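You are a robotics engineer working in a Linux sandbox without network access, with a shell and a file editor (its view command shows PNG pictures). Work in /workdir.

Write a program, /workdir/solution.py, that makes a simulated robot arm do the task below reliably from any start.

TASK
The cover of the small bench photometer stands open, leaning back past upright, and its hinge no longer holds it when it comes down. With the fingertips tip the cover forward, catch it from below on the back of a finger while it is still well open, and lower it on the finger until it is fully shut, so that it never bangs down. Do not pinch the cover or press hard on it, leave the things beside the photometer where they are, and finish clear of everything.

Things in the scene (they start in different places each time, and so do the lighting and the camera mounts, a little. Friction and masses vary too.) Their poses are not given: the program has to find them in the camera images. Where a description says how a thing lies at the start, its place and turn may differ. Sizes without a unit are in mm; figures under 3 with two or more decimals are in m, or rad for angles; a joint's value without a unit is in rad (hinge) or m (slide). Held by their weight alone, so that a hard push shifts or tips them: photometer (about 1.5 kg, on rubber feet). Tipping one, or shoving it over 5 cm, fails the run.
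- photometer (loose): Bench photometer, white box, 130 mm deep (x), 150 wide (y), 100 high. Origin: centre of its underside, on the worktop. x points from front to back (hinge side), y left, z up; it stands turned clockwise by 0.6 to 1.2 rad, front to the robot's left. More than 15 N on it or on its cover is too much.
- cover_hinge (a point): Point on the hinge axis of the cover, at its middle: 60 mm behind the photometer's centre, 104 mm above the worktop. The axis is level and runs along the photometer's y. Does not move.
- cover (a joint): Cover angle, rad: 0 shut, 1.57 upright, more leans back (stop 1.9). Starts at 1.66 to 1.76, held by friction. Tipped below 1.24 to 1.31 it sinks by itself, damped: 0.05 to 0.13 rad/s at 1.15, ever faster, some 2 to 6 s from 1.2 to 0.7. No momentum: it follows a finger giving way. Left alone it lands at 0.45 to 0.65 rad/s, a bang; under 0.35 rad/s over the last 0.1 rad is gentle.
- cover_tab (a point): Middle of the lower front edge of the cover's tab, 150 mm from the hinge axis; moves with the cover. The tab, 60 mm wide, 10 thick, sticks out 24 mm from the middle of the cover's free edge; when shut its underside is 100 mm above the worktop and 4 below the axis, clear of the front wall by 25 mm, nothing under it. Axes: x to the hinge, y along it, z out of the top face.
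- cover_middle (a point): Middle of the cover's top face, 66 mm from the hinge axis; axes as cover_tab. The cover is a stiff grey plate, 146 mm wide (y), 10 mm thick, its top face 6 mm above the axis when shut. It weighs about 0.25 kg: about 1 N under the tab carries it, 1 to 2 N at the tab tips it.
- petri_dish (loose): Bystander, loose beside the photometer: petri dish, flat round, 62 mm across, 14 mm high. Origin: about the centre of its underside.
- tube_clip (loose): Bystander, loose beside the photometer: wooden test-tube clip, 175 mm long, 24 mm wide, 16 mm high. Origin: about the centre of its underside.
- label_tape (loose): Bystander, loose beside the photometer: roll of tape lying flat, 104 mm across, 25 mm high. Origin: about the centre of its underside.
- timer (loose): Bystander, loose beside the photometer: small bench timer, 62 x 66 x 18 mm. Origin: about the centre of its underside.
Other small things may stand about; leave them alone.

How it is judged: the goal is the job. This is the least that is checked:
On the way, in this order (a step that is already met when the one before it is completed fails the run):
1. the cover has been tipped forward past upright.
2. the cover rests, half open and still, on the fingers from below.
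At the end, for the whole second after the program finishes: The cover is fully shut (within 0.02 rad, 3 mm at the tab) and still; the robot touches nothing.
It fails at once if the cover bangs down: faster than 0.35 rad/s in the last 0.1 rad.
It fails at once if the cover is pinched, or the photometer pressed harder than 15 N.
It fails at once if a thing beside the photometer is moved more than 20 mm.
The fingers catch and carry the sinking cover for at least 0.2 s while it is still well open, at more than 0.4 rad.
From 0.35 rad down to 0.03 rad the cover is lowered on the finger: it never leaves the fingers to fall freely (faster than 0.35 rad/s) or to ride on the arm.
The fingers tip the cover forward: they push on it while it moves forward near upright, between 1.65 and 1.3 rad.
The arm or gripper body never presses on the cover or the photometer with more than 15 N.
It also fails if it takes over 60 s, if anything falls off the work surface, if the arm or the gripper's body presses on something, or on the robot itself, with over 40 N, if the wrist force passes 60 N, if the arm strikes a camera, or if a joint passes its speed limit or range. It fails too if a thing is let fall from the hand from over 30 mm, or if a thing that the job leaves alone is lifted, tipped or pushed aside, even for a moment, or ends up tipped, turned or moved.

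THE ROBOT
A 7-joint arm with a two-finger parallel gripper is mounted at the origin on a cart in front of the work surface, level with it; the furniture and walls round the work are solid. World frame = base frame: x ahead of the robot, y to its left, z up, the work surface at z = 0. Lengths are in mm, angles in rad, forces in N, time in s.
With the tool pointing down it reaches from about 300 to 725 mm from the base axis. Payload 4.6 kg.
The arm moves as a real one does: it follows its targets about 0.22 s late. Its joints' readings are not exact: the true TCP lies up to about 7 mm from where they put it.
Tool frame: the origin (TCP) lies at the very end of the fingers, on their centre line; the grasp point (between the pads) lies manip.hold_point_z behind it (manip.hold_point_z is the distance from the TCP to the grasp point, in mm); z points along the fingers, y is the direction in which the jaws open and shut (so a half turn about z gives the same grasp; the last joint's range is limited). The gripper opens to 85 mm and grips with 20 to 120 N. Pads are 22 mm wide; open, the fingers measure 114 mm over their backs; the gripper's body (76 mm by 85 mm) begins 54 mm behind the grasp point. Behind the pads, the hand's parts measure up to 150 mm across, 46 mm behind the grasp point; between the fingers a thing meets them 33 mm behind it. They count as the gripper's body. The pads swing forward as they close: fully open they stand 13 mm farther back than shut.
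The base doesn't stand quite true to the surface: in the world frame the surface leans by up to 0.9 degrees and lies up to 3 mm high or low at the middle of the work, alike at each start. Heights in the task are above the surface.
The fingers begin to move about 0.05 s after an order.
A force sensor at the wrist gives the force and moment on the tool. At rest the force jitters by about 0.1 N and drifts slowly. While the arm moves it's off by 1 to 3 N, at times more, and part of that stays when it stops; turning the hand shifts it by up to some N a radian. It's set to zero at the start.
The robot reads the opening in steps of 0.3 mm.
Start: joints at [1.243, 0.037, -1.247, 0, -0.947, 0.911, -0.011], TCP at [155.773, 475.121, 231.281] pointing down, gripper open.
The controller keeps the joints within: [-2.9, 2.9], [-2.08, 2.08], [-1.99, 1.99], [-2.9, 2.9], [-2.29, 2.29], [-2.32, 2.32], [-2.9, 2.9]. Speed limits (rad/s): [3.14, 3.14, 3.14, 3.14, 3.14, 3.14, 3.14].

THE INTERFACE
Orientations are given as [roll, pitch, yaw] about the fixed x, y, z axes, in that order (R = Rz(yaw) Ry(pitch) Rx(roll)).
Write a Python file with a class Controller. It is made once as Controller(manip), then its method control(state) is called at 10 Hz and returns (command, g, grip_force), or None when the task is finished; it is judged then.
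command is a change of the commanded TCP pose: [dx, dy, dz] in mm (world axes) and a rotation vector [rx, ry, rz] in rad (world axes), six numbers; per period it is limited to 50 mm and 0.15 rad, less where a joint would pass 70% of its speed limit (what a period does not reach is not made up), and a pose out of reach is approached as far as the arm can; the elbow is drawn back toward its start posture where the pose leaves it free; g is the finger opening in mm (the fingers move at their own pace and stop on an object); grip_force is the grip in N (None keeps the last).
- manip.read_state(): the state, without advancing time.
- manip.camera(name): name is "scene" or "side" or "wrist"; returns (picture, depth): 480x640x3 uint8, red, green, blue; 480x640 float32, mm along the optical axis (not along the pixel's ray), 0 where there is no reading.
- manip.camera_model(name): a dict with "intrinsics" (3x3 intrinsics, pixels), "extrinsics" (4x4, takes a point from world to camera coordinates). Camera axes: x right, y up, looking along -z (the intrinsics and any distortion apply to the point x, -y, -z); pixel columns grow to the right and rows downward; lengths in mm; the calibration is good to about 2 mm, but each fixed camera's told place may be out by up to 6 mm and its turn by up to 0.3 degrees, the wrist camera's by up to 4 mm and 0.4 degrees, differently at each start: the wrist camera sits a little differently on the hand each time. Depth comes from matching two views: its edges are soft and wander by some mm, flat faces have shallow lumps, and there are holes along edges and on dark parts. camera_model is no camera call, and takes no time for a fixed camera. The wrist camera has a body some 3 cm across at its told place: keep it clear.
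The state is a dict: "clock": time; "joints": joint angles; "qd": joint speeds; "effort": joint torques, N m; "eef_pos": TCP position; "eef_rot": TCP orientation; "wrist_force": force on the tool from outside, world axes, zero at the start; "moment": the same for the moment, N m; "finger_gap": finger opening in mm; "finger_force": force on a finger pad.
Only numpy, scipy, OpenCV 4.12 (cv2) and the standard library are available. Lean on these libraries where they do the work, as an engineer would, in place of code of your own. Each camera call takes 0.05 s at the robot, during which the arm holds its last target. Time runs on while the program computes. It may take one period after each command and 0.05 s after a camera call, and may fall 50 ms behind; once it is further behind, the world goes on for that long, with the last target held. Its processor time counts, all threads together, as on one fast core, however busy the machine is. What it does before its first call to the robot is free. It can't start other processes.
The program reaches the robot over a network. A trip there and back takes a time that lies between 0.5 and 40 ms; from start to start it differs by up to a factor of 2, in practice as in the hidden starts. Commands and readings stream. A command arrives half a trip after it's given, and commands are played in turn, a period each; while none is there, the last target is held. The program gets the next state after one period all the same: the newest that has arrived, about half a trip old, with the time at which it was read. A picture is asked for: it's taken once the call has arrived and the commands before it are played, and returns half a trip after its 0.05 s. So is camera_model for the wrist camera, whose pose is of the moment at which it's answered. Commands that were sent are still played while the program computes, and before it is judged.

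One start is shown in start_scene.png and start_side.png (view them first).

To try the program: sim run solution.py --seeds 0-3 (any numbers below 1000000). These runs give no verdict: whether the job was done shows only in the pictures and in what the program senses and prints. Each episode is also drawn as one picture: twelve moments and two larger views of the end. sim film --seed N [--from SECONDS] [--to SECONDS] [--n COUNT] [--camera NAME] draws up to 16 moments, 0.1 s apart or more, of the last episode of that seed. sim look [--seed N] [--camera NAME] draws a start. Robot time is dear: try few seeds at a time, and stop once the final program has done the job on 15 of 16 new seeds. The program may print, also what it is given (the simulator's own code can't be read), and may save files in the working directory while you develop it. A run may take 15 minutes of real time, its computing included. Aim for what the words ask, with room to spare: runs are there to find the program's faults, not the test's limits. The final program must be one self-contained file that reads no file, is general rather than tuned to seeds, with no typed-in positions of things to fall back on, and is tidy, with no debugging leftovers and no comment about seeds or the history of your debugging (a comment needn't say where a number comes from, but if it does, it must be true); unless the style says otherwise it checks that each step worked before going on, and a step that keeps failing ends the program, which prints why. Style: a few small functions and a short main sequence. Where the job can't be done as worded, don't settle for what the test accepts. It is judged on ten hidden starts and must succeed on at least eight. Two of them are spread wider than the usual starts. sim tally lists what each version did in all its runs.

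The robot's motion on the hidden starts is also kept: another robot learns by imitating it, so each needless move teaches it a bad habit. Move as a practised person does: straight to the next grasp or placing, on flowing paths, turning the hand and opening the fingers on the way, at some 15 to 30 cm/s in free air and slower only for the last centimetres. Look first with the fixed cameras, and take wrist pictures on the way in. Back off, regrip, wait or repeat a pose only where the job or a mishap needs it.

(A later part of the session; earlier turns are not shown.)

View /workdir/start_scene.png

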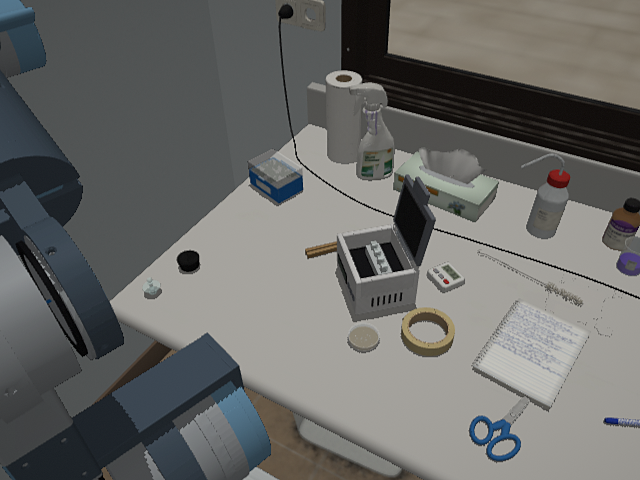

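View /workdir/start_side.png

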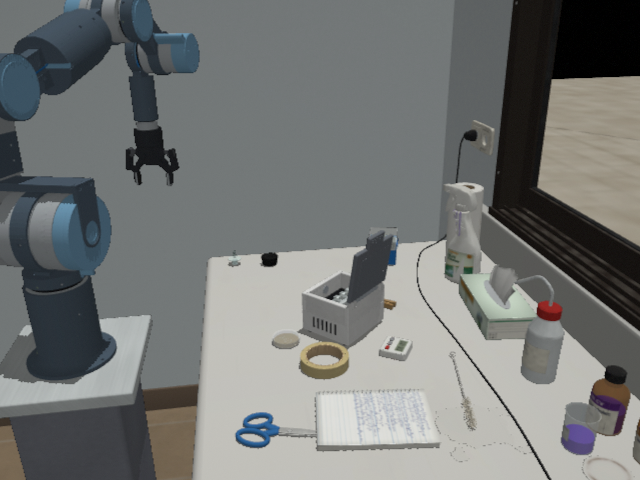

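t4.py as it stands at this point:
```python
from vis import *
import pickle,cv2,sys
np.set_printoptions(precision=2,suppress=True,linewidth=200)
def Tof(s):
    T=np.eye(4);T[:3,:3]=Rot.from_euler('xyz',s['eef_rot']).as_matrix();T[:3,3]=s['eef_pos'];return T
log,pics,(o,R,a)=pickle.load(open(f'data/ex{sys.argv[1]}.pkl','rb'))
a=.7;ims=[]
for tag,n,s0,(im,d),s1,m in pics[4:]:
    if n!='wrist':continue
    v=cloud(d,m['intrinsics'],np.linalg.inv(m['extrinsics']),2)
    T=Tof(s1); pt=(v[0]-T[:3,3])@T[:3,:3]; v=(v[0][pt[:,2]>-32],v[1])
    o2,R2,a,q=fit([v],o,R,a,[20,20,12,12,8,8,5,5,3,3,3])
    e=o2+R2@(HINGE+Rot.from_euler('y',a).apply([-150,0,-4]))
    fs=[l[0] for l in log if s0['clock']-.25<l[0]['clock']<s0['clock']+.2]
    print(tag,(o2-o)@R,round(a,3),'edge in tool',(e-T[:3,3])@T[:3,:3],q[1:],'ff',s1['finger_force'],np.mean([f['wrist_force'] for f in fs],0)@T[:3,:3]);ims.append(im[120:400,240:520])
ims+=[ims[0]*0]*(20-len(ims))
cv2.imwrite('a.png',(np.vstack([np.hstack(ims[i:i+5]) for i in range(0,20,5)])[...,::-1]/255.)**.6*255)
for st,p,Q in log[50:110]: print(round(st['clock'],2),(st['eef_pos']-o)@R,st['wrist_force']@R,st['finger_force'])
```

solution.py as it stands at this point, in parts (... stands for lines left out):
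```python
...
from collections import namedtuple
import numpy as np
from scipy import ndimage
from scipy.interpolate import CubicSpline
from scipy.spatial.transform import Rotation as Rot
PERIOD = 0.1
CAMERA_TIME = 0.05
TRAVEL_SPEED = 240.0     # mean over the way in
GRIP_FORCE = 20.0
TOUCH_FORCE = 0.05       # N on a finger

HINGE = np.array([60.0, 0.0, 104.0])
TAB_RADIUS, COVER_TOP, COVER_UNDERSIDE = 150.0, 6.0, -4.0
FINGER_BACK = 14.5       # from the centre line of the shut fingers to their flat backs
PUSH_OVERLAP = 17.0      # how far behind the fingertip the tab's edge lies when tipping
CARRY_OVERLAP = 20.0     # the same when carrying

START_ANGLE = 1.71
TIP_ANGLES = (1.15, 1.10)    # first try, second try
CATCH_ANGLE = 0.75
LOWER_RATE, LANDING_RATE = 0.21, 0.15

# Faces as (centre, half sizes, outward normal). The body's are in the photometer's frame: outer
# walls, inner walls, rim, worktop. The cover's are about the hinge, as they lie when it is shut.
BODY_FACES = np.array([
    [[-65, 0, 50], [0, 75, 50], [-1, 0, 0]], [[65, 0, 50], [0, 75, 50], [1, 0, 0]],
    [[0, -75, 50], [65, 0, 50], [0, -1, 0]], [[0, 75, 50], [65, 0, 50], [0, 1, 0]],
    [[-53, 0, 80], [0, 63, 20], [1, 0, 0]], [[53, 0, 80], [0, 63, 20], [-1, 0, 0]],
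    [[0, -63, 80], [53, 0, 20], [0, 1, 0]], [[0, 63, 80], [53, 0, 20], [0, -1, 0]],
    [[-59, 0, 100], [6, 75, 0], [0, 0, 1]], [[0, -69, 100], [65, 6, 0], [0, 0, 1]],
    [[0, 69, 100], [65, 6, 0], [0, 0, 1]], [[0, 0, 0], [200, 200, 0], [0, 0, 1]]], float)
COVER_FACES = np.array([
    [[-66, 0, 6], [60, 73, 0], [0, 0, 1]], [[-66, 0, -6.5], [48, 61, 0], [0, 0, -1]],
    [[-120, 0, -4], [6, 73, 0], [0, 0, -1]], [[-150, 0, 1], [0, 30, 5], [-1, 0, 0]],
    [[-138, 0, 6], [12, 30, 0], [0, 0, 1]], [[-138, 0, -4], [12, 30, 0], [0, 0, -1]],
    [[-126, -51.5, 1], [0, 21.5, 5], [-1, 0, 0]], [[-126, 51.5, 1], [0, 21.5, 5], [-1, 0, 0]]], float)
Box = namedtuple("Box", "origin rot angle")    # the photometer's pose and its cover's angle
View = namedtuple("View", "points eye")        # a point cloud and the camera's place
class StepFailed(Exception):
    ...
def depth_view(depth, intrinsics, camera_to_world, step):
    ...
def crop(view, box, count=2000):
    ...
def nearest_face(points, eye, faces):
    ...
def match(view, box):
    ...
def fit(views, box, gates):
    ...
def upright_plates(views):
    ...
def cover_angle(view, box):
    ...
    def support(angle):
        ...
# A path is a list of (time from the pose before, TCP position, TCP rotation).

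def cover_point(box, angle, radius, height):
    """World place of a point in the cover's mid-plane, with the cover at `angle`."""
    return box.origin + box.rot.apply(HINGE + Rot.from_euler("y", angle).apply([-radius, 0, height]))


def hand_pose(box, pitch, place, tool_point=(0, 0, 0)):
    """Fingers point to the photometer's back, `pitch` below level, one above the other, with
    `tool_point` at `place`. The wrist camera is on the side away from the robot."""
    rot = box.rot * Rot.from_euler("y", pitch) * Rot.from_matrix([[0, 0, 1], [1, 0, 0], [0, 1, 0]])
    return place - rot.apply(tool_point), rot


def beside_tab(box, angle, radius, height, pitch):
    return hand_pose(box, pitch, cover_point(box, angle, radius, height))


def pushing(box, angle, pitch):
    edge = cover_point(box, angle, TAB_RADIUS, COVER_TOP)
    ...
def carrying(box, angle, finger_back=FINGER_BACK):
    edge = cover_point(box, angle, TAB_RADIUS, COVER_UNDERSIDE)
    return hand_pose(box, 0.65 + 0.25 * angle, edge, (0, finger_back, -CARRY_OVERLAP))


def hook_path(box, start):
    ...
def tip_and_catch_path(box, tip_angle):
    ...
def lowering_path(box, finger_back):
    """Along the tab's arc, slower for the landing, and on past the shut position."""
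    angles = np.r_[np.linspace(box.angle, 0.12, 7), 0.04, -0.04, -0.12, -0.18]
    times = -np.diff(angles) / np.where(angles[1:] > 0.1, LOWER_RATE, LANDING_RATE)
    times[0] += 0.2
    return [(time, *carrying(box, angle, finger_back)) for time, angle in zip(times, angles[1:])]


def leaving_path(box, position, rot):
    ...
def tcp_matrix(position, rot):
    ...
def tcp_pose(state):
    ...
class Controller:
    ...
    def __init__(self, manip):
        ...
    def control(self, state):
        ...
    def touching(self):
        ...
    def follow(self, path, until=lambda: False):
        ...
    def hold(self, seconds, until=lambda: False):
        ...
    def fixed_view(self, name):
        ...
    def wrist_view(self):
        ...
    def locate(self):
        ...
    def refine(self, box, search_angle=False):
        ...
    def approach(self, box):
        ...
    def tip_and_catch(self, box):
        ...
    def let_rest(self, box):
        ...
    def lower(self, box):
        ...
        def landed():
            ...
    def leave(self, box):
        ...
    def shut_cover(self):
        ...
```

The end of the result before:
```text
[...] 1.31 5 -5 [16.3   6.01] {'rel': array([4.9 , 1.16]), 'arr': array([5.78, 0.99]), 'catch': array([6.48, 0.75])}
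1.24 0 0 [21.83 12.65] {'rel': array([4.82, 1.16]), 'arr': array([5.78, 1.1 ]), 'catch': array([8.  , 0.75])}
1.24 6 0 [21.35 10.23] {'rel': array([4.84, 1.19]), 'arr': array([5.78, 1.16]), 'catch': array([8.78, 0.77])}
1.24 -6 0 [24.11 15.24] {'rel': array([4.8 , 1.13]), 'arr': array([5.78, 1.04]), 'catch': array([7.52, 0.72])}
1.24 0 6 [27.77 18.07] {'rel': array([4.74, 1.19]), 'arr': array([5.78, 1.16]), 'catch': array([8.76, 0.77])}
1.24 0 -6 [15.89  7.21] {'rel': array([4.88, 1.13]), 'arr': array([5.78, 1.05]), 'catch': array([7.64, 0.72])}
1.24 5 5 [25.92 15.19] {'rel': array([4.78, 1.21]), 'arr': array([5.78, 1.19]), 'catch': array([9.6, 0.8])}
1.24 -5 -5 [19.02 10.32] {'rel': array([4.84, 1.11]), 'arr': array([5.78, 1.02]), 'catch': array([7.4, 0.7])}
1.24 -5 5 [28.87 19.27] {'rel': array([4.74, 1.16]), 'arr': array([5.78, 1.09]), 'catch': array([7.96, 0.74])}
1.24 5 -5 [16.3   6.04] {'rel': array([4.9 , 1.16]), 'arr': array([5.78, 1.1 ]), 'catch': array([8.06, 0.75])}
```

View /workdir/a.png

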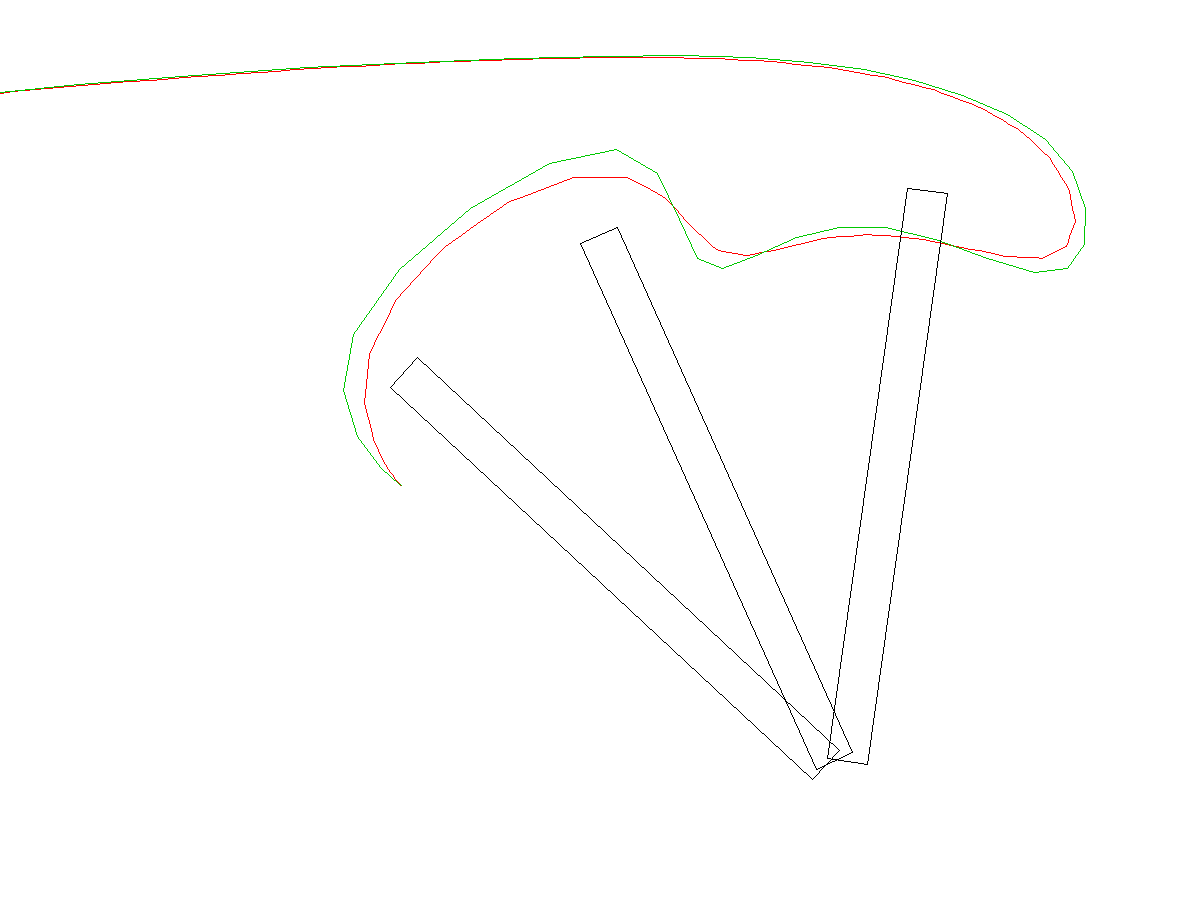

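```bash
cd /workdir; sed -i 's/TIP_ANGLES = (1.15, 1.10) /TIP_ANGLES = (1.13, 1.08) /; s/tab) < 140/tab) < 120/' solution.py; python3 off.py | tail -18 | cut -c1-130
cat > wrap.py <<'E'

np.set_printoptions(precision=2,suppress=True,linewidth=200)
_C=Controller; _fit=fit
def fit(v,b,g):
    r=_fit(v,b,g); print('  fit',r[0].origin,r[0].rot.as_euler('xyz'),round(r[0].angle,3),'score',round(r[1],2),'moved',b.rot.inv().apply(r[0].origin-b.origin)); return r
class Controller(_C):
    def __init__(s,m):
        s.log=[]; s.box=None; super().__init__(m)
    def refine(s,*a,**k):
        b=super().refine(*a,**k); s.box=b
        e=cover_point(b,b.angle,150,-4); p,r=tcp_pose(s.manip.read_state()); print('     t',round(s.state['clock'],2),'edge in tool',r.inv().apply(e-p)); return b
    def control(s,st):
        s.log.append(st); r=super().control(st)
        if r is None and s.box is not None:
            L=s.log; t=np.array([l['clock'] for l in L]); f=np.array([l['finger_force'] for l in L]); on=f>0.05
            def ang(l):
                p,R=tcp_pose(l); q=s.box.rot.inv().apply(p+R.apply([0,14.5,-20])-s.box.origin)-HINGE; return np.arctan2(q[2],-q[0])+4/150
            A=np.array([ang(l) for l in L]); w=np.diff(A)/np.diff(t)
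            i=np.flatnonzero(np.diff(np.r_[0,on,0])).reshape(-1,2)
            print('  contacts',[('%.1f-%.1f s'%(t[a],t[b-1]),'%.2f>%.2f'%(A[a],A[b-1]),'max %.1f N'%f[a:b].max()) for a,b in i])
            a,b=i[-1] if len(i) else (0,2); m=(A[1:]<.36)&on[1:]
            J=np.array([l['joints'] for l in L])
            print('  max rate<.36: %.2f'%(-w[m].min() if m.any() else 0),'joint margin',(np.array([2.9,2.08,1.99,2.9,2.29,2.32,2.9])-abs(J).max(0)),'gaps',[(round(x,1),round(d,2)) for x,d in zip(t.tolist(),np.diff(t).tolist()) if d>.12],'cmd err',st['eef_pos']-s.position)
        return r
E
cat solution.py wrap.py > dev.py; sim run dev.py --seeds 0-2
```

```text
1.31 0 0 [21.55 11.75] {'rel': array([4.84, 1.14]), 'arr': array([5.8 , 0.93]), 'catch': array([6.28, 0.75])}
1.31 6 0 [21.22  9.37] {'rel': array([4.84, 1.17]), 'arr': array([5.8, 1. ]), 'catch': array([6.48, 0.78])}
1.31 -6 0 [24.53 14.36] {'rel': array([4.82, 1.11]), 'arr': array([5.8 , 0.85]), 'catch': array([6.12, 0.72])}
1.31 0 6 [27.49 17.29] {'rel': array([4.76, 1.17]), 'arr': array([5.8 , 0.98]), 'catch': array([6.42, 0.77])}
1.31 0 -6 [15.61  6.31] {'rel': array([4.82, 1.12]), 'arr': array([5.8 , 0.89]), 'catch': array([6.22, 0.72])}
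1.31 5 5 [26.07 14.4 ] {'rel': array([4.8 , 1.19]), 'arr': array([5.8 , 1.03]), 'catch': array([6.56, 0.79])}
1.31 -5 -5 [18.38  9.51] {'rel': array([4.8, 1.1]), 'arr': array([5.8 , 0.83]), 'catch': array([6.12, 0.69])}
1.31 -5 5 [28.23 18.42] {'rel': array([4.76, 1.14]), 'arr': array([5.8 , 0.91]), 'catch': array([6.22, 0.75])}
1.31 5 -5 [16.3   5.12] {'rel': array([4.92, 1.13]), 'arr': array([5.8 , 0.94]), 'catch': array([6.34, 0.75])}
1.24 0 0 [21.55 11.84] {'rel': array([4.84, 1.14]), 'arr': array([5.8 , 1.06]), 'catch': array([7.62, 0.75])}
1.24 6 0 [21.22  9.42] {'rel': array([4.86, 1.17]), 'arr': array([5.8 , 1.12]), 'catch': array([8.16, 0.78])}
1.24 -6 0 [24.53 14.43] {'rel': array([4.82, 1.11]), 'arr': array([5.8, 1. ]), 'catch': array([7.24, 0.72])}
1.24 0 6 [27.49 17.31] {'rel': array([4.76, 1.17]), 'arr': array([5.8 , 1.12]), 'catch': array([8.14, 0.78])}
1.24 0 -6 [15.61  6.38] {'rel': array([4.9 , 1.11]), 'arr': array([5.8 , 1.02]), 'catch': array([7.36, 0.72])}
1.24 5 5 [26.07 14.42] {'rel': array([4.8 , 1.19]), 'arr': array([5.8 , 1.15]), 'catch': array([8.6, 0.8])}
1.24 -5 -5 [18.38  9.5 ] {'rel': array([4.86, 1.09]), 'arr': array([5.8 , 0.98]), 'catch': array([7.16, 0.7 ])}
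1.24 -5 5 [28.23 18.51] {'rel': array([4.76, 1.14]), 'arr': array([5.8 , 1.06]), 'catch': array([7.6 , 0.74])}
1.24 5 -5 [16.3   5.18] {'rel': array([4.92, 1.14]), 'arr': array([5.8 , 1.06]), 'catch': array([7.64, 0.75])}
seed 0: ran (15.95 s)
  peaks (forces smoothed over 0.04 s; joint_speed as a share of its limit): {'wrist_N': 2.44, 'joint_speed': 0.17}
  printed:
      fit [601.93  98.47   7.3 ] [-0.02  0.04 -1.19] 1.612 score 0.67 moved [-3.85  2.96  7.3 ]
      fit [610.68  95.46   7.57] [ 0.01  0.01 -1.18] 1.665 score 0.75 moved [6.05 6.98 0.65]
         t 2.58 edge in tool [ 25.51 152.31  44.38]
      fit [608.01  98.75   7.67] [ 0.    0.02 -1.18] 0.779 score 0.72 moved [-4.05 -1.23  0.05]
         t 8.87 edge in tool [ -0.68  16.6  -22.52]
      fit [607.31  99.77   5.77] [-0.    0.02 -1.18] 0.005 score 0.98 moved [-1.18 -0.26 -1.91]
         t 14.55 edge in tool [-0.14 42.75 44.67]
    The cover is shut.
      contacts [('4.5-5.1 s', '1.85>1.44', 'max 0.9 N'), ('8.2-13.3 s', '0.78>-0.00', 'max 0.9 N')]
      max rate<.36: 0.22 joint margin [1.66 1.3  0.72 2.1  1.3  1.12 2.36] gaps [(0.0, 0.27), (2.6, 0.18), (8.9, 0.18)] cmd err [ 1.06 -1.81 -1.37]
seed 1: ran (15.16 s)
  peaks (forces smoothed over 0.04 s; joint_speed as a share of its limit): {'wrist_N': 6.01, 'joint_speed': 0.23}
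  printed:
      fit [574.03 137.34   2.85] [-0.01  0.02 -0.64] 1.727 score 0.73 moved [-2.14 15.5   2.85]
      fit [574.44 137.62   7.07] [ 0.01  0.   -0.62] 1.736 score 0.73 moved [0.08 0.44 4.22]
         t 2.48 edge in tool [-15.47 140.88  46.18]
      fit [571.41 140.86   5.64] [ 0.01  0.01 -0.62] 0.758 score 0.71 moved [-4.34  0.85 -1.46]
         t 8.17 edge in tool [  1.58  12.24 -21.45]
      fit [570.03 142.4    2.76] [ 0.    0.01 -0.62] 0.005 score 0.98 moved [-1.99  0.43 -2.9 ]
         t 13.76 edge in tool [ 0.45 37.73 44.68]
    The cover is shut.
      contacts [('4.3-5.1 s', '1.96>1.42', 'max 1.0 N'), ('7.5-12.6 s', '0.79>0.02', 'max 2.1 N')]
      max rate<.36: 0.22 joint margin [1.64 1.62 0.07 1.97 1.29 1.22 2.08] gaps [(0.0, 0.27), (2.5, 0.18), (8.2, 0.19)] cmd err [ 2.01 -0.98 -1.41]
seed 2: ran (15.56 s)
  peaks (forces smoothed over 0.04 s; joint_speed as a share of its limit): {'wrist_N': 6.34, 'joint_speed': 0.18}
  printed:
      fit [608.81  32.74   2.55] [ 0.01  0.01 -1.15] 1.702 score 0.75 moved [-3.93  3.89  2.55]
      fit [611.66  25.93   6.78] [ 0.01  0.   -1.14] 1.697 score 0.75 moved [ 7.35 -0.11  4.28]
         t 2.89 edge in tool [ 16.7  127.29  49.34]
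      fit [609.56  30.24   6.36] [ 0.01  0.01 -1.14] 0.781 score 0.72 moved [-4.79 -0.13 -0.43]
         t 8.47 edge in tool [ -0.14  16.09 -22.65]
      fit [608.42  31.96   5.11] [ 0.    0.01 -1.14] 0.004 score 0.98 moved [-2.03 -0.31 -1.26]
         t 14.16 edge in tool [-0.21 42.27 43.88]
    The cover is shut.
      contacts [('4.7-5.4 s', '1.90>1.43', 'max 0.8 N'), ('7.8-13.0 s', '0.78>-0.00', 'max 2.1 N')]
      max rate<.36: 0.22 joint margin [1.66 1.5  0.59 2.06 1.26 1.16 2.36] gaps [(0.0, 0.28), (2.9, 0.18), (8.5, 0.18)] cmd err [ 1.2  -1.74 -1.35]
seed 0 drawn, picture: /workdir/pics/film_18_0.png
seed 1 drawn, picture: /workdir/pics/film_18_1.png
seed 2 drawn, picture: /workdir/pics/film_18_2.png
3 run
```

View /workdir/pics/film_18_1.png

```bash
cd /workdir; python3 - <<'E'
s=open('wrap.py').read()
s=s.replace("        return r\n","""            import pickle; pickle.dump((L,tuple(s.box)),open('data/log_%d_%d.pkl'%tuple(s.box.origin[:2]),'wb'))
        return r
""")
open('wrap.py','w').write(s)
E
cat solution.py wrap.py > dev.py; sim run dev.py --seeds 8-9; ls data
```

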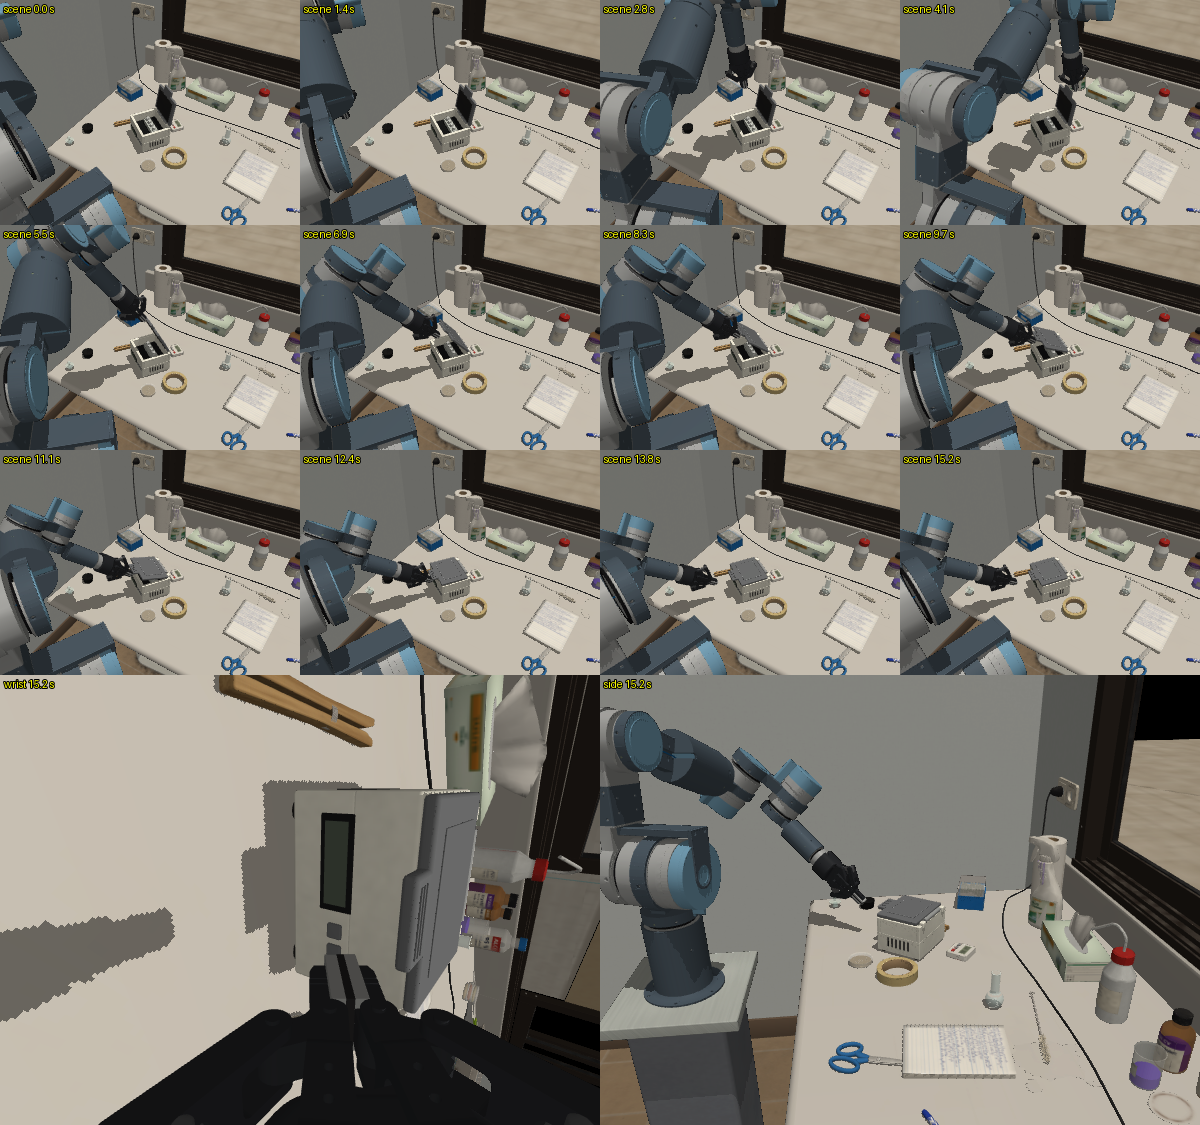

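```text
seed 8: ran (16.02 s)
  peaks (forces smoothed over 0.04 s; joint_speed as a share of its limit): {'wrist_N': 5.46, 'joint_speed': 0.24}
  printed:
      fit [497.34  76.82   5.1 ] [-0.    0.01 -0.71] 1.742 score 0.71 moved [-1.81 14.61  5.1 ]
      fit [501.91  79.02   9.54] [ 0.01 -0.   -0.73] 1.75 score 0.74 moved [1.96 4.64 4.48]
         t 2.47 edge in tool [-21.07 125.18  44.79]
      fit [496.8   85.93   7.35] [ 0.01  0.01 -0.72] 0.787 score 0.72 moved [-8.41  1.75 -2.2 ]
         t 8.85 edge in tool [  1.48  13.74 -23.5 ]
      fit [494.2   87.43   4.28] [ 0.01  0.01 -0.72] 0.002 score 0.97 moved [-2.91 -0.62 -3.08]
         t 14.63 edge in tool [-1.07 38.9  43.51]
    The cover is shut.
      contacts [('4.2-5.0 s', '1.95>1.47', 'max 0.9 N'), ('8.2-13.4 s', '0.81>0.01', 'max 1.9 N')]
      max rate<.36: 0.22 joint margin [1.53 1.76 0.02 2.06 1.1  1.37 2.1 ] gaps [(0.0, 0.25), (2.5, 0.18), (8.8, 0.18)] cmd err [ 1.77 -1.12 -1.35]
seed 9: ran (15.35 s)
  peaks (forces smoothed over 0.04 s; joint_speed as a share of its limit): {'wrist_N': 6.85, 'joint_speed': 0.26}
  printed:
      fit [636.5   89.64   2.6 ] [-0.01  0.02 -0.74] 1.677 score 0.74 moved [ 0.13 14.9   2.6 ]
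      fit [649.09  84.63   9.46] [ 0.01  0.   -0.73] 1.688 score 0.73 moved [12.5   4.74  7.2 ]
         t 2.78 edge in tool [ -4.   150.03  45.25]
      fit [644.84  88.01   9.57] [ 0.01  0.01 -0.72] 0.786 score 0.73 moved [-5.43 -0.29  0.11]
         t 8.17 edge in tool [ -0.03  16.73 -23.61]
      fit [642.94  90.44   7.23] [ 0.01  0.01 -0.72] 0.003 score 0.97 moved [-3.01  0.55 -2.36]
         t 13.95 edge in tool [ 0.81 42.4  42.91]
    The cover is shut.
      contacts [('4.7-5.3 s', '1.88>1.46', 'max 1.0 N'), ('7.5-12.8 s', '0.79>-0.01', 'max 2.3 N')]
      max rate<.36: 0.22 joint margin [1.66 1.38 0.2  1.93 1.29 1.03 2.09] gaps [(0.0, 0.27), (2.8, 0.18), (8.2, 0.18)] cmd err [ 1.9  -1.17 -1.4 ]
seed 8 drawn, picture: /workdir/pics/film_20_8.png
seed 9 drawn, picture: /workdir/pics/film_20_9.png
2 run
cap0.pkl
cap1.pkl
cap10.pkl
cap11.pkl
cap2.pkl
cap3.pkl
cap4.pkl
cap5.pkl
cap6.pkl
cap7.pkl
cap8.pkl
cap9.pkl
ex0.pkl
ex1.pkl
ex2.pkl
log_494_87.pkl
log_642_90.pkl
```

```bash
cd /workdir; cat > t5.py <<'E'
from solution import *
import pickle,sys
np.set_printoptions(precision=2,suppress=True,linewidth=200)
L,b=pickle.load(open(sys.argv[1],'rb')); b=Box(*b)
for l in L[36::2]:
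    p,R=tcp_pose(l); q=b.rot.inv().apply(p+R.apply([0,14.5,-20])-b.origin)-HINGE; z=b.rot.inv().apply(R.apply([0,0,1]))
    print('%.1f'%l['clock'],'ang %.3f r %.1f y %.1f pitch %.2f'%(np.arctan2(q[2],-q[0])+4/150,np.hypot(q[0],q[2]),q[1],np.arctan2(-z[2],z[0])),l['joints'],'ff %.2f'%l['finger_force'],R.inv().apply(l['wrist_force']))
E
python3 t5.py data/log_494_87.pkl
cat > kin.py <<'E'
import pickle,glob,numpy as np
from scipy.spatial.transform import Rotation as Rot
L=sum([pickle.load(open(f,'rb'))[0] for f in glob.glob('data/log*')+glob.glob('data/ex*')],[])[::4]
Q=np.array([l['joints'] for l in L]);P=np.array([l['eef_pos'] for l in L]);R=Rot.from_euler('xyz',[l['eef_rot'] for l in L])
import itertools
def frames(Q,sg,ax='zyyzyyz'):
    F=[];r=Rot.identity(len(Q))
    for k in range(7): r=r*Rot.from_euler(ax[k],sg[k]*Q[:,k]); F.append(r)
    return F
best=[]
for sg in itertools.product([1,-1],repeat=7):
    d=frames(Q,sg)[-1].inv()*R; best.append(((d*d[0].inv()).magnitude().max(),sg,d[0].as_rotvec()))
best.sort(key=lambda x:x[0]);print(best[:3])
sg=best[0][1];F=frames(Q,sg)
A=np.concatenate([f.as_matrix() for f in F],2).reshape(-1,21)
x=np.linalg.lstsq(A,P.ravel(),rcond=1e-6)[0];print(x.reshape(7,3).round(1),abs(A@x-P.ravel()).max())
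pickle.dump((sg,best[0][2],x),open('data/kin.pk','wb'))
E
python3 kin.py
```

```text
3.9 ang 2.049 r 190.4 y -2.1 pitch 1.39 [ 0.07  0.18 -1.09 -0.11 -0.83  0.92 -0.8 ] ff 0.00 [ 0.25 -0.28  0.61]
4.0 ang 2.052 r 176.6 y -1.6 pitch 1.39 [ 0.08  0.16 -1.14 -0.12 -0.83  0.88 -0.79] ff 0.00 [ 0.58 -1.58 -0.1 ]
4.2 ang 1.949 r 171.4 y -1.5 pitch 1.35 [ 0.14  0.08 -1.21 -0.15 -0.86  0.84 -0.74] ff 0.66 [-0.06  0.4   1.66]
4.5 ang 1.798 r 170.9 y -1.2 pitch 1.28 [ 0.22 -0.01 -1.31 -0.22 -0.9   0.78 -0.66] ff 0.64 [0.36 0.36 0.83]
4.7 ang 1.655 r 167.6 y -1.1 pitch 1.20 [ 0.33 -0.11 -1.41 -0.3  -0.93  0.72 -0.56] ff 0.94 [ 0.73  0.05 -2.29]
4.8 ang 1.527 r 161.6 y -1.3 pitch 1.14 [ 0.43 -0.18 -1.51 -0.38 -0.95  0.67 -0.46] ff 0.59 [ 1.   -0.35 -1.87]
5.0 ang 1.436 r 167.3 y -1.5 pitch 1.08 [ 0.52 -0.22 -1.56 -0.45 -0.97  0.65 -0.39] ff 0.00 [-0.33 -2.4  -0.19]
5.2 ang 1.365 r 185.1 y -0.5 pitch 1.03 [ 0.61 -0.26 -1.59 -0.51 -1.    0.66 -0.32] ff 0.00 [ 0.58 -1.79 -0.11]
5.5 ang 1.214 r 191.4 y -0.7 pitch 0.97 [ 0.74 -0.3  -1.65 -0.59 -1.03  0.66 -0.2 ] ff 0.00 [ 0.11 -1.64 -0.56]
5.7 ang 1.012 r 184.9 y -0.5 pitch 0.91 [ 0.88 -0.32 -1.75 -0.65 -1.05  0.65 -0.05] ff 0.00 [-0.72 -3.03 -0.7 ]
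5.8 ang 0.875 r 170.7 y -0.9 pitch 0.86 [ 0.95 -0.31 -1.83 -0.69 -1.05  0.62  0.06] ff 0.00 [ 0.07 -2.16 -1.08]
6.0 ang 0.826 r 154.8 y -1.1 pitch 0.83 [ 0.97 -0.3  -1.88 -0.72 -1.05  0.59  0.1 ] ff 0.00 [-0.71 -2.31 -0.04]
6.2 ang 0.814 r 148.9 y -0.9 pitch 0.83 [ 0.97 -0.3  -1.89 -0.73 -1.05  0.58  0.11] ff 0.00 [ 0.08 -2.23 -0.67]
6.5 ang 0.812 r 147.7 y -0.7 pitch 0.82 [ 0.97 -0.3  -1.9  -0.73 -1.05  0.57  0.12] ff 0.00 [ 0.32 -2.2  -0.91]
6.7 ang 0.812 r 147.4 y -0.6 pitch 0.82 [ 0.97 -0.29 -1.9  -0.73 -1.05  0.57  0.12] ff 0.00 [ 0.07 -2.13 -0.67]
6.8 ang 0.812 r 147.1 y -1.0 pitch 0.82 [ 0.97 -0.29 -1.9  -0.73 -1.05  0.57  0.12] ff 0.00 [ 0.08 -2.18 -0.82]
7.0 ang 0.812 r 146.9 y -1.3 pitch 0.82 [ 0.97 -0.29 -1.9  -0.73 -1.05  0.57  0.12] ff 0.00 [ 0.45 -2.16 -0.73]
7.2 ang 0.812 r 146.9 y -1.3 pitch 0.82 [ 0.97 -0.29 -1.9  -0.73 -1.05  0.57  0.12] ff 0.00 [ 0.18 -2.11 -0.57]
7.5 ang 0.813 r 147.0 y -1.2 pitch 0.82 [ 0.97 -0.29 -1.89 -0.73 -1.05  0.57  0.12] ff 0.00 [ 0.45 -2.28 -0.53]
7.7 ang 0.813 r 147.1 y -1.2 pitch 0.82 [ 0.97 -0.29 -1.89 -0.73 -1.05  0.57  0.12] ff 0.00 [ 0.09 -2.2  -0.77]
7.8 ang 0.814 r 147.1 y -1.2 pitch 0.82 [ 0.97 -0.29 -1.89 -0.73 -1.05  0.57  0.12] ff 0.00 [ 0.27 -2.24 -0.75]
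8.1 ang 0.813 r 147.2 y -1.1 pitch 0.82 [ 0.97 -0.29 -1.89 -0.73 -1.05  0.57  0.12] ff 0.00 [ 0.25 -1.97 -0.83]
8.2 ang 0.813 r 147.2 y -1.1 pitch 0.82 [ 0.97 -0.29 -1.89 -0.73 -1.06  0.57  0.12] ff 0.21 [ 0.12 -2.57 -0.3 ]
8.4 ang 0.813 r 147.2 y -1.1 pitch 0.82 [ 0.97 -0.29 -1.89 -0.73 -1.06  0.57  0.12] ff 0.22 [ 0.11 -2.65 -0.59]
8.7 ang 0.813 r 147.2 y -1.1 pitch 0.82 [ 0.97 -0.29 -1.89 -0.73 -1.06  0.57  0.12] ff 0.24 [ 0.09 -2.62 -0.35]
8.8 ang 0.813 r 147.2 y -1.1 pitch 0.82 [ 0.97 -0.29 -1.89 -0.73 -1.06  0.57  0.12] ff 0.26 [ 0.04 -2.51 -0.03]
9.1 ang 0.812 r 147.2 y -1.0 pitch 0.82 [ 0.97 -0.29 -1.89 -0.73 -1.06  0.57  0.12] ff 0.19 [ 0.1  -2.16 -0.01]
9.3 ang 0.803 r 147.9 y -0.4 pitch 0.82 [ 0.97 -0.29 -1.89 -0.73 -1.06  0.57  0.12] ff 0.14 [ 0.04 -2.49 -0.57]
9.5 ang 0.776 r 148.8 y 0.2 pitch 0.82 [ 0.98 -0.29 -1.89 -0.73 -1.06  0.57  0.13] ff 0.08 [ 0.25 -2.62 -0.73]
9.7 ang 0.737 r 149.6 y 0.6 pitch 0.82 [ 1.   -0.28 -1.9  -0.73 -1.06  0.57  0.15] ff 0.07 [ 0.09 -1.89 -0.65]
9.9 ang 0.696 r 150.2 y 0.4 pitch 0.81 [ 1.01 -0.27 -1.91 -0.74 -1.06  0.57  0.17] ff 0.09 [ 0.74 -2.1  -0.79]
10.1 ang 0.654 r 150.2 y 0.6 pitch 0.80 [ 1.03 -0.26 -1.92 -0.74 -1.07  0.56  0.2 ] ff 0.11 [ 0.3  -2.46 -0.82]
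10.3 ang 0.612 r 149.9 y 0.7 pitch 0.79 [ 1.05 -0.25 -1.93 -0.75 -1.07  0.56  0.22] ff 0.17 [ 0.39 -2.48 -0.79]
10.5 ang 0.570 r 149.6 y 0.7 pitch 0.78 [ 1.06 -0.24 -1.93 -0.76 -1.08  0.55  0.25] ff 0.20 [ 0.43 -2.7  -0.99]
10.7 ang 0.528 r 149.4 y 0.7 pitch 0.77 [ 1.08 -0.23 -1.94 -0.76 -1.08  0.54  0.27] ff 0.23 [ 0.24 -2.5  -1.29]
10.9 ang 0.486 r 149.2 y 0.8 pitch 0.76 [ 1.1  -0.21 -1.95 -0.77 -1.09  0.53  0.3 ] ff 0.27 [-0.08 -3.24 -1.61]
11.1 ang 0.443 r 149.0 y 0.8 pitch 0.75 [ 1.11 -0.19 -1.95 -0.78 -1.1   0.52  0.33] ff 0.30 [ 0.   -2.79 -1.25]
11.3 ang 0.401 r 148.8 y 0.8 pitch 0.74 [ 1.13 -0.17 -1.96 -0.78 -1.11  0.51  0.35] ff 0.34 [-0.12 -2.51 -1.54]
11.5 ang 0.359 r 148.7 y 0.8 pitch 0.73 [ 1.14 -0.15 -1.96 -0.79 -1.11  0.5   0.38] ff 0.39 [ 0.34 -2.75 -1.38]
11.7 ang 0.317 r 148.5 y 0.9 pitch 0.72 [ 1.15 -0.13 -1.96 -0.79 -1.12  0.49  0.4 ] ff 0.45 [ 0.37 -2.78 -1.83]
11.9 ang 0.274 r 148.3 y 0.9 pitch 0.71 [ 1.16 -0.11 -1.97 -0.8  -1.13  0.47  0.43] ff 0.49 [ 0.37 -3.19 -1.54]
12.1 ang 0.230 r 148.1 y 0.9 pitch 0.70 [ 1.17 -0.09 -1.97 -0.81 -1.14  0.46  0.45] ff 0.57 [ 0.05 -3.41 -2.35]
12.3 ang 0.187 r 147.9 y 0.9 pitch 0.69 [ 1.18 -0.06 -1.97 -0.81 -1.14  0.45  0.48] ff 0.72 [ 0.39 -3.75 -2.92]
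12.5 ang 0.147 r 147.8 y 0.9 pitch 0.68 [ 1.19 -0.04 -1.97 -0.82 -1.15  0.44  0.5 ] ff 0.89 [-0.04 -4.14 -2.47]
12.7 ang 0.113 r 147.7 y 0.9 pitch 0.67 [ 1.2  -0.02 -1.97 -0.82 -1.15  0.43  0.52] ff 1.13 [-0.05 -4.34 -3.1 ]
12.9 ang 0.084 r 147.6 y 0.9 pitch 0.66 [ 1.2  -0.01 -1.97 -0.83 -1.15  0.42  0.53] ff 1.35 [ 0.12 -4.93 -3.46]
13.1 ang 0.054 r 147.4 y 1.0 pitch 0.65 [ 1.21  0.01 -1.97 -0.83 -1.15  0.42  0.55] ff 1.68 [-0.5  -5.6  -4.24]
13.3 ang 0.023 r 147.3 y 1.0 pitch 0.65 [ 1.21  0.03 -1.97 -0.83 -1.16  0.41  0.57] ff 1.90 [-0.19 -6.29 -4.86]
13.5 ang -0.006 r 146.9 y 0.8 pitch 0.64 [ 1.22  0.05 -1.97 -0.84 -1.16  0.41  0.58] ff 0.00 [ 0.15 -1.8  -0.44]
13.7 ang -0.034 r 147.4 y 0.6 pitch 0.63 [ 1.22  0.06 -1.97 -0.84 -1.16  0.4   0.6 ] ff 0.00 [ 0.18 -2.38 -0.94]
13.9 ang -0.049 r 155.4 y 0.9 pitch 0.63 [ 1.24  0.08 -1.97 -0.84 -1.16  0.41  0.62] ff 0.00 [ 0.6  -1.93 -0.82]
14.1 ang -0.024 r 174.9 y 1.4 pitch 0.63 [ 1.28  0.08 -1.95 -0.82 -1.16  0.44  0.63] ff 0.00 [-0.21 -2.65 -1.21]
14.3 ang 0.035 r 196.9 y 1.4 pitch 0.63 [ 1.33  0.08 -1.91 -0.8  -1.18  0.48  0.63] ff 0.00 [ 0.79 -1.93 -1.21]
14.5 ang 0.080 r 212.2 y 1.4 pitch 0.63 [ 1.36  0.08 -1.89 -0.78 -1.19  0.5   0.64] ff 0.00 [ 0.48 -2.08 -1.32]
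Traceback (most recent call last):
  File "/workdir/kin.py", line 4, in <module>
    Q=np.array([l['joints'] for l in L]);P=np.array([l['eef_pos'] for l in L]);R=Rot.from_euler('xyz',[l['eef_rot'] for l in L])
                ~^^^^^^^^^^
TypeError: tuple indices must be integers or slices, not str
```

```bash
cd /workdir; sed -i "s/ for f in glob.glob('data\/log\*')+glob.glob('data\/ex\*')\],\[\])/ for f in glob.glob('data\/log*')],[])/" kin.py; python3 kin.py
cat > reach.py <<'E'
from solution import *
import pickle
from scipy.optimize import least_squares
np.set_printoptions(precision=2,suppress=True,linewidth=200)
sg,r0,x=pickle.load(open('data/kin.pk','rb'));x=x.reshape(7,3)
def fk(q):
    r=np.eye(3);p=np.zeros(3)
    for k in range(7): r=r@Rot.from_euler('zyyzyyz'[k],sg[k]*q[k]).as_matrix(); p=p+r@x[k]
    return p,Rot.from_matrix(r)*Rot.from_rotvec(r0)
lim=np.array([2.9,2.08,1.97,2.9,2.29,2.32,2.9])
for X,Y,yaw in [(497,80,-.72),(490,30,-.6),(460,0,-.5),(460,150,-.5),(490,280,-.6),(670,320,-1.3),(670,320,-.5),(670,0,-1.3)]:
  b=Box(np.array([X,Y,5.]),Rot.from_euler('z',yaw),1.76)
  for name,(p,R) in [('hook',hook_path(b,np.zeros(3))[1][1:]),('catch',carrying(b,.75))]+[('end%.2f'%ph,hand_pose(b,ph,cover_point(b,0,150,-4),(0,14.5,-14))) for ph in (.65,.5)]:
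    q0=np.array([1.22,.05,-1.9,-.84,-1.16,.41,.58]) if name!='hook' else np.array([.07,.18,-1.09,-.11,-.83,.92,-.8])
    def f(q):
        P,Q=fk(q); return np.r_[P-p,300*(Q*R.inv()).as_rotvec(),.5*(q-q0)]
    s=least_squares(f,q0,bounds=(-lim,lim)); print(X,Y,yaw,name,s.x,'err %.1f'%np.linalg.norm(s.fun[:6]))
E
python3 reach.py
```

```text
[(np.float64(1.1671719107479291e-15), (1, 1, -1, 1, -1, 1, 1), array([-8.25975571e-18, -4.21332693e-16, -3.14155876e+00])), (np.float64(0.8108412146628136), (1, 1, 1, -1, -1, -1, -1), array([-2.60548364e+00, -3.38266734e-07,  1.73280545e+00])), (np.float64(0.9597438320396178), (1, -1, -1, 1, 1, 1, -1), array([ 2.60637184e+00, -4.81033595e-05,  1.73152887e+00]))]
[[  0.    4.3 295.3]
 [  0.    4.3 277.3]
 [ -0.    4.3 197.9]
 [  0.   -2.4 197.9]
 [ -0.   -2.4 139.3]
 [ -0.   -2.4 183.9]
 [  0.   -0.  183.9]] 7.958078640513122e-13
497 80 -0.72 hook [ 0.08  0.18 -1.08 -0.12 -0.83  0.93 -0.8 ] err 0.0
497 80 -0.72 catch [ 1.   -0.2  -1.81 -0.73 -1.25  0.39  0.13] err 0.0
497 80 -0.72 end0.65 [ 1.23  0.04 -1.97 -0.83 -1.18  0.4   0.57] err 0.0
497 80 -0.72 end0.50 [ 1.31  0.18 -1.97 -0.91 -1.17  0.46  0.72] err 0.0
490 30 -0.6 hook [-0.    0.16 -1.1  -0.1  -0.83  0.91 -1.  ] err 0.0
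490 30 -0.6 catch [ 0.95 -0.41 -1.97 -0.73 -1.45  0.12 -0.02] err 0.0
490 30 -0.6 end0.65 [ 1.24  0.25 -1.97 -0.9  -2.07 -0.69  0.67] err 0.0
490 30 -0.6 end0.50 [ 1.34  0.45 -1.97 -0.98 -2.12 -0.7   0.9 ] err 0.0
460 0 -0.5 hook [-0.05  0.08 -1.18 -0.07 -0.87  0.86 -1.14] err 0.0
460 0 -0.5 catch [ 0.94 -0.38 -1.97 -0.73 -2.   -0.53 -0.09] err 0.0
460 0 -0.5 end0.65 [ 1.23  0.31 -1.97 -0.88 -2.29 -0.95  0.64] err 40.6
460 0 -0.5 end0.50 [ 1.37  0.54 -1.97 -0.95 -2.29 -0.88  0.93] err 43.3
460 150 -0.5 hook [ 0.24  0.12 -1.14 -0.12 -0.86  0.9  -0.86] err 0.0
460 150 -0.5 catch [ 1.2  -0.31 -1.9  -0.73 -1.31  0.34  0.11] err 0.0
460 150 -0.5 end0.65 [ 1.47  0.07 -1.97 -0.82 -1.48  0.09  0.61] err 0.0
460 150 -0.5 end0.50 [ 1.56  0.22 -1.97 -0.89 -1.47  0.16  0.77] err 0.0
490 280 -0.6 hook [ 0.44  0.34 -0.92 -0.15 -0.75  1.04 -0.57] err 0.0
490 280 -0.6 catch [ 1.21  0.17 -1.45 -0.71 -1.06  0.63  0.21] err 0.0
490 280 -0.6 end0.65 [ 1.38  0.41 -1.54 -0.82 -1.02  0.63  0.54] err 0.0
490 280 -0.6 end0.50 [ 1.44  0.53 -1.52 -0.91 -1.02  0.69  0.64] err 0.0
670 320 -1.3 hook [ 0.36  0.99 -0.19 -0.19 -0.25  1.72  0.02] err 0.0
670 320 -1.3 catch [ 0.8   1.37 -0.01 -0.71  0.02  1.99  0.28] err 32.6
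670 320 -1.3 end0.65 [ 0.88  1.54 -0.01 -0.83  0.02  1.94  0.39] err 52.5
670 320 -1.3 end0.50 [ 0.91  1.59 -0.01 -0.96  0.02  1.97  0.38] err 63.9
670 320 -0.5 hook [ 0.37  1.17 -0.   -0.14  0.    1.8  -0.74] err 21.9
670 320 -0.5 catch [ 0.94  0.47 -1.14 -0.73 -0.8   0.66 -0.07] err 0.0
670 320 -0.5 end0.65 [ 1.1   0.6  -1.31 -0.94 -0.83  0.56  0.3 ] err 0.0
670 320 -0.5 end0.50 [ 1.16  0.68 -1.33 -1.08 -0.85  0.59  0.43] err 0.0
670 0 -1.3 hook [-0.08  0.71 -0.5  -0.17 -0.52  1.34 -0.4 ] err 0.0
670 0 -1.3 catch [ 0.54  0.62 -0.94 -0.72 -0.81  0.95  0.19] err 0.0
670 0 -1.3 end0.65 [ 0.67  0.84 -0.96 -0.84 -0.79  0.94  0.43] err 0.0
670 0 -1.3 end0.50 [ 0.71  0.94 -0.93 -0.95 -0.79  1.    0.49] err 0.0
```

```bash
cd /workdir; python3 - <<'E'
s=open('solution.py').read()
s=s.replace('''CARRY_OVERLAP = 20.0     # the same when carrying
''','''WRIST_LENGTH = 368.0     # from the fingertips to the last bending joint
WRIST_REACH = (420.0, 700.0)    # that joint's comfortable distance from the base axis
''')
s=s.replace('''LOWER_RATE, LANDING''','''SHUT_PITCH = 0.5         # of the fingers as the cover lands
LOWER_RATE, LANDING''')
a=s.index('def hand_pose'); b=s.index('def beside_tab')
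s=s[:a]+'''def swivel(box):
    """The least sideways swing of the hand that keeps the wrist within easy reach."""
    swings = np.linspace(-0.4, 0.4, 9)
    hands = box.rot * Rot.from_euler("y", SHUT_PITCH) * Rot.from_euler("z", swings)
    wrists = cover_point(box, 0, TAB_RADIUS, 0) - hands.apply([WRIST_LENGTH, 0, 0])
    reach = np.hypot(wrists[:, 0], wrists[:, 1])
    return swings[0] + np.interp(-np.clip(reach[4], *WRIST_REACH), -reach, swings - swings[0])


def hand_pose(box, pitch, place, tool_point=(0, 0, 0)):
    """Fingers point to the photometer's back, `pitch` below level, one above the other, with
    `tool_point` at `place`. Their backs stay parallel to the hinge."""
    aim = Rot.from_euler("YZ", [pitch, swivel(box) * np.cos(pitch) / np.cos(SHUT_PITCH)])
    rot = box.rot * aim * Rot.from_matrix([[0, 0, 1], [1, 0, 0], [0, 1, 0]])
    return place - rot.apply(tool_point), rot


'''+s[b:]
s=s.replace("return swings[0] + np.interp(-np.clip(reach[4], *WRIST_REACH), -reach, swings - swings[0])","return np.interp(-np.clip(reach[4], *WRIST_REACH), -reach, swings)")
s=s.replace('''    edge = cover_point(box, angle, TAB_RADIUS, COVER_UNDERSIDE)
    return hand_pose(box, 0.65 + 0.25 * angle, edge, (0, finger_back, -CARRY_OVERLAP))
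''','''    """The tab's edge on the upper finger's back. The finger draws out a little as the cover
    comes down, so that it cannot wedge under the tab."""
    edge = cover_point(box, angle, TAB_RADIUS, COVER_UNDERSIDE)
    overlap = 14 + 10.5 * angle
    return hand_pose(box, SHUT_PITCH + 0.42 * angle, edge, (0, finger_back, -overlap))
''')
open('solution.py','w').write(s)
r=open('reach.py').read().replace('(.65,.5)','(.5,)').replace("'err %.1f'","round(swivel(b),2),'err %.1f'")
open('reach.py','w').write(r)
E
python3 reach.py; python3 off.py | tail -18 | cut -c1-130 | head -9
cat solution.py wrap.py > dev.py; sim run dev.py --seeds 7-9
```

```text
seed 7: stopped at 0.00 s: the program stopped with an error, or used up its computing time (0.0 s)
  peaks (forces smoothed over 0.04 s; joint_speed as a share of its limit): {'wrist_N': 0.0, 'joint_speed': 0.0}
  printed:
    Traceback (most recent call last):
      File "/workdir/dev.py", line 206
        times = -np.diff(angles) / np.where(angles[1:] > 0.1, SHUT_PITCH = 0.5         # of the fingers as the cover lands
                                                                           ^^^^^^^^^^^^^^^^^^^^^^^^^^^^^^^^^^^^^^^^^^^^^^^
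    SyntaxError: invalid syntax. Perhaps you forgot a comma?
seed 8: stopped at 0.00 s: the program stopped with an error, or used up its computing time (0.0 s)
  peaks (forces smoothed over 0.04 s; joint_speed as a share of its limit): {'wrist_N': 0.0, 'joint_speed': 0.0}
  printed:
    Traceback (most recent call last):
      File "/workdir/dev.py", line 206
        times = -np.diff(angles) / np.where(angles[1:] > 0.1, SHUT_PITCH = 0.5         # of the fingers as the cover lands
                                                                           ^^^^^^^^^^^^^^^^^^^^^^^^^^^^^^^^^^^^^^^^^^^^^^^
    SyntaxError: invalid syntax. Perhaps you forgot a comma?
seed 9: stopped at 0.00 s: the program stopped with an error, or used up its computing time (0.0 s)
  peaks (forces smoothed over 0.04 s; joint_speed as a share of its limit): {'wrist_N': 0.0, 'joint_speed': 0.0}
  printed:
    Traceback (most recent call last):
      File "/workdir/dev.py", line 206
        times = -np.diff(angles) / np.where(angles[1:] > 0.1, SHUT_PITCH = 0.5         # of the fingers as the cover lands
                                                                           ^^^^^^^^^^^^^^^^^^^^^^^^^^^^^^^^^^^^^^^^^^^^^^^
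    SyntaxError: invalid syntax. Perhaps you forgot a comma?
3 run
Traceback (most recent call last):
  File "/workdir/reach.py", line 1, in <module>
    from solution import *
  File "/workdir/solution.py", line 206
    times = -np.diff(angles) / np.where(angles[1:] > 0.1, SHUT_PITCH = 0.5         # of the fingers as the cover lands
                                                                       ^^^^^^^^^^^^^^^^^^^^^^^^^^^^^^^^^^^^^^^^^^^^^^^
SyntaxError: invalid syntax. Perhaps you forgot a comma?
Traceback (most recent call last):
  File "/workdir/off.py", line 2, in <module>
    from solution import *
  File "/workdir/solution.py", line 206
    times = -np.diff(angles) / np.where(angles[1:] > 0.1, SHUT_PITCH = 0.5         # of the fingers as the cover lands
                                                                       ^^^^^^^^^^^^^^^^^^^^^^^^^^^^^^^^^^^^^^^^^^^^^^^
SyntaxError: invalid syntax. Perhaps you forgot a comma?
```

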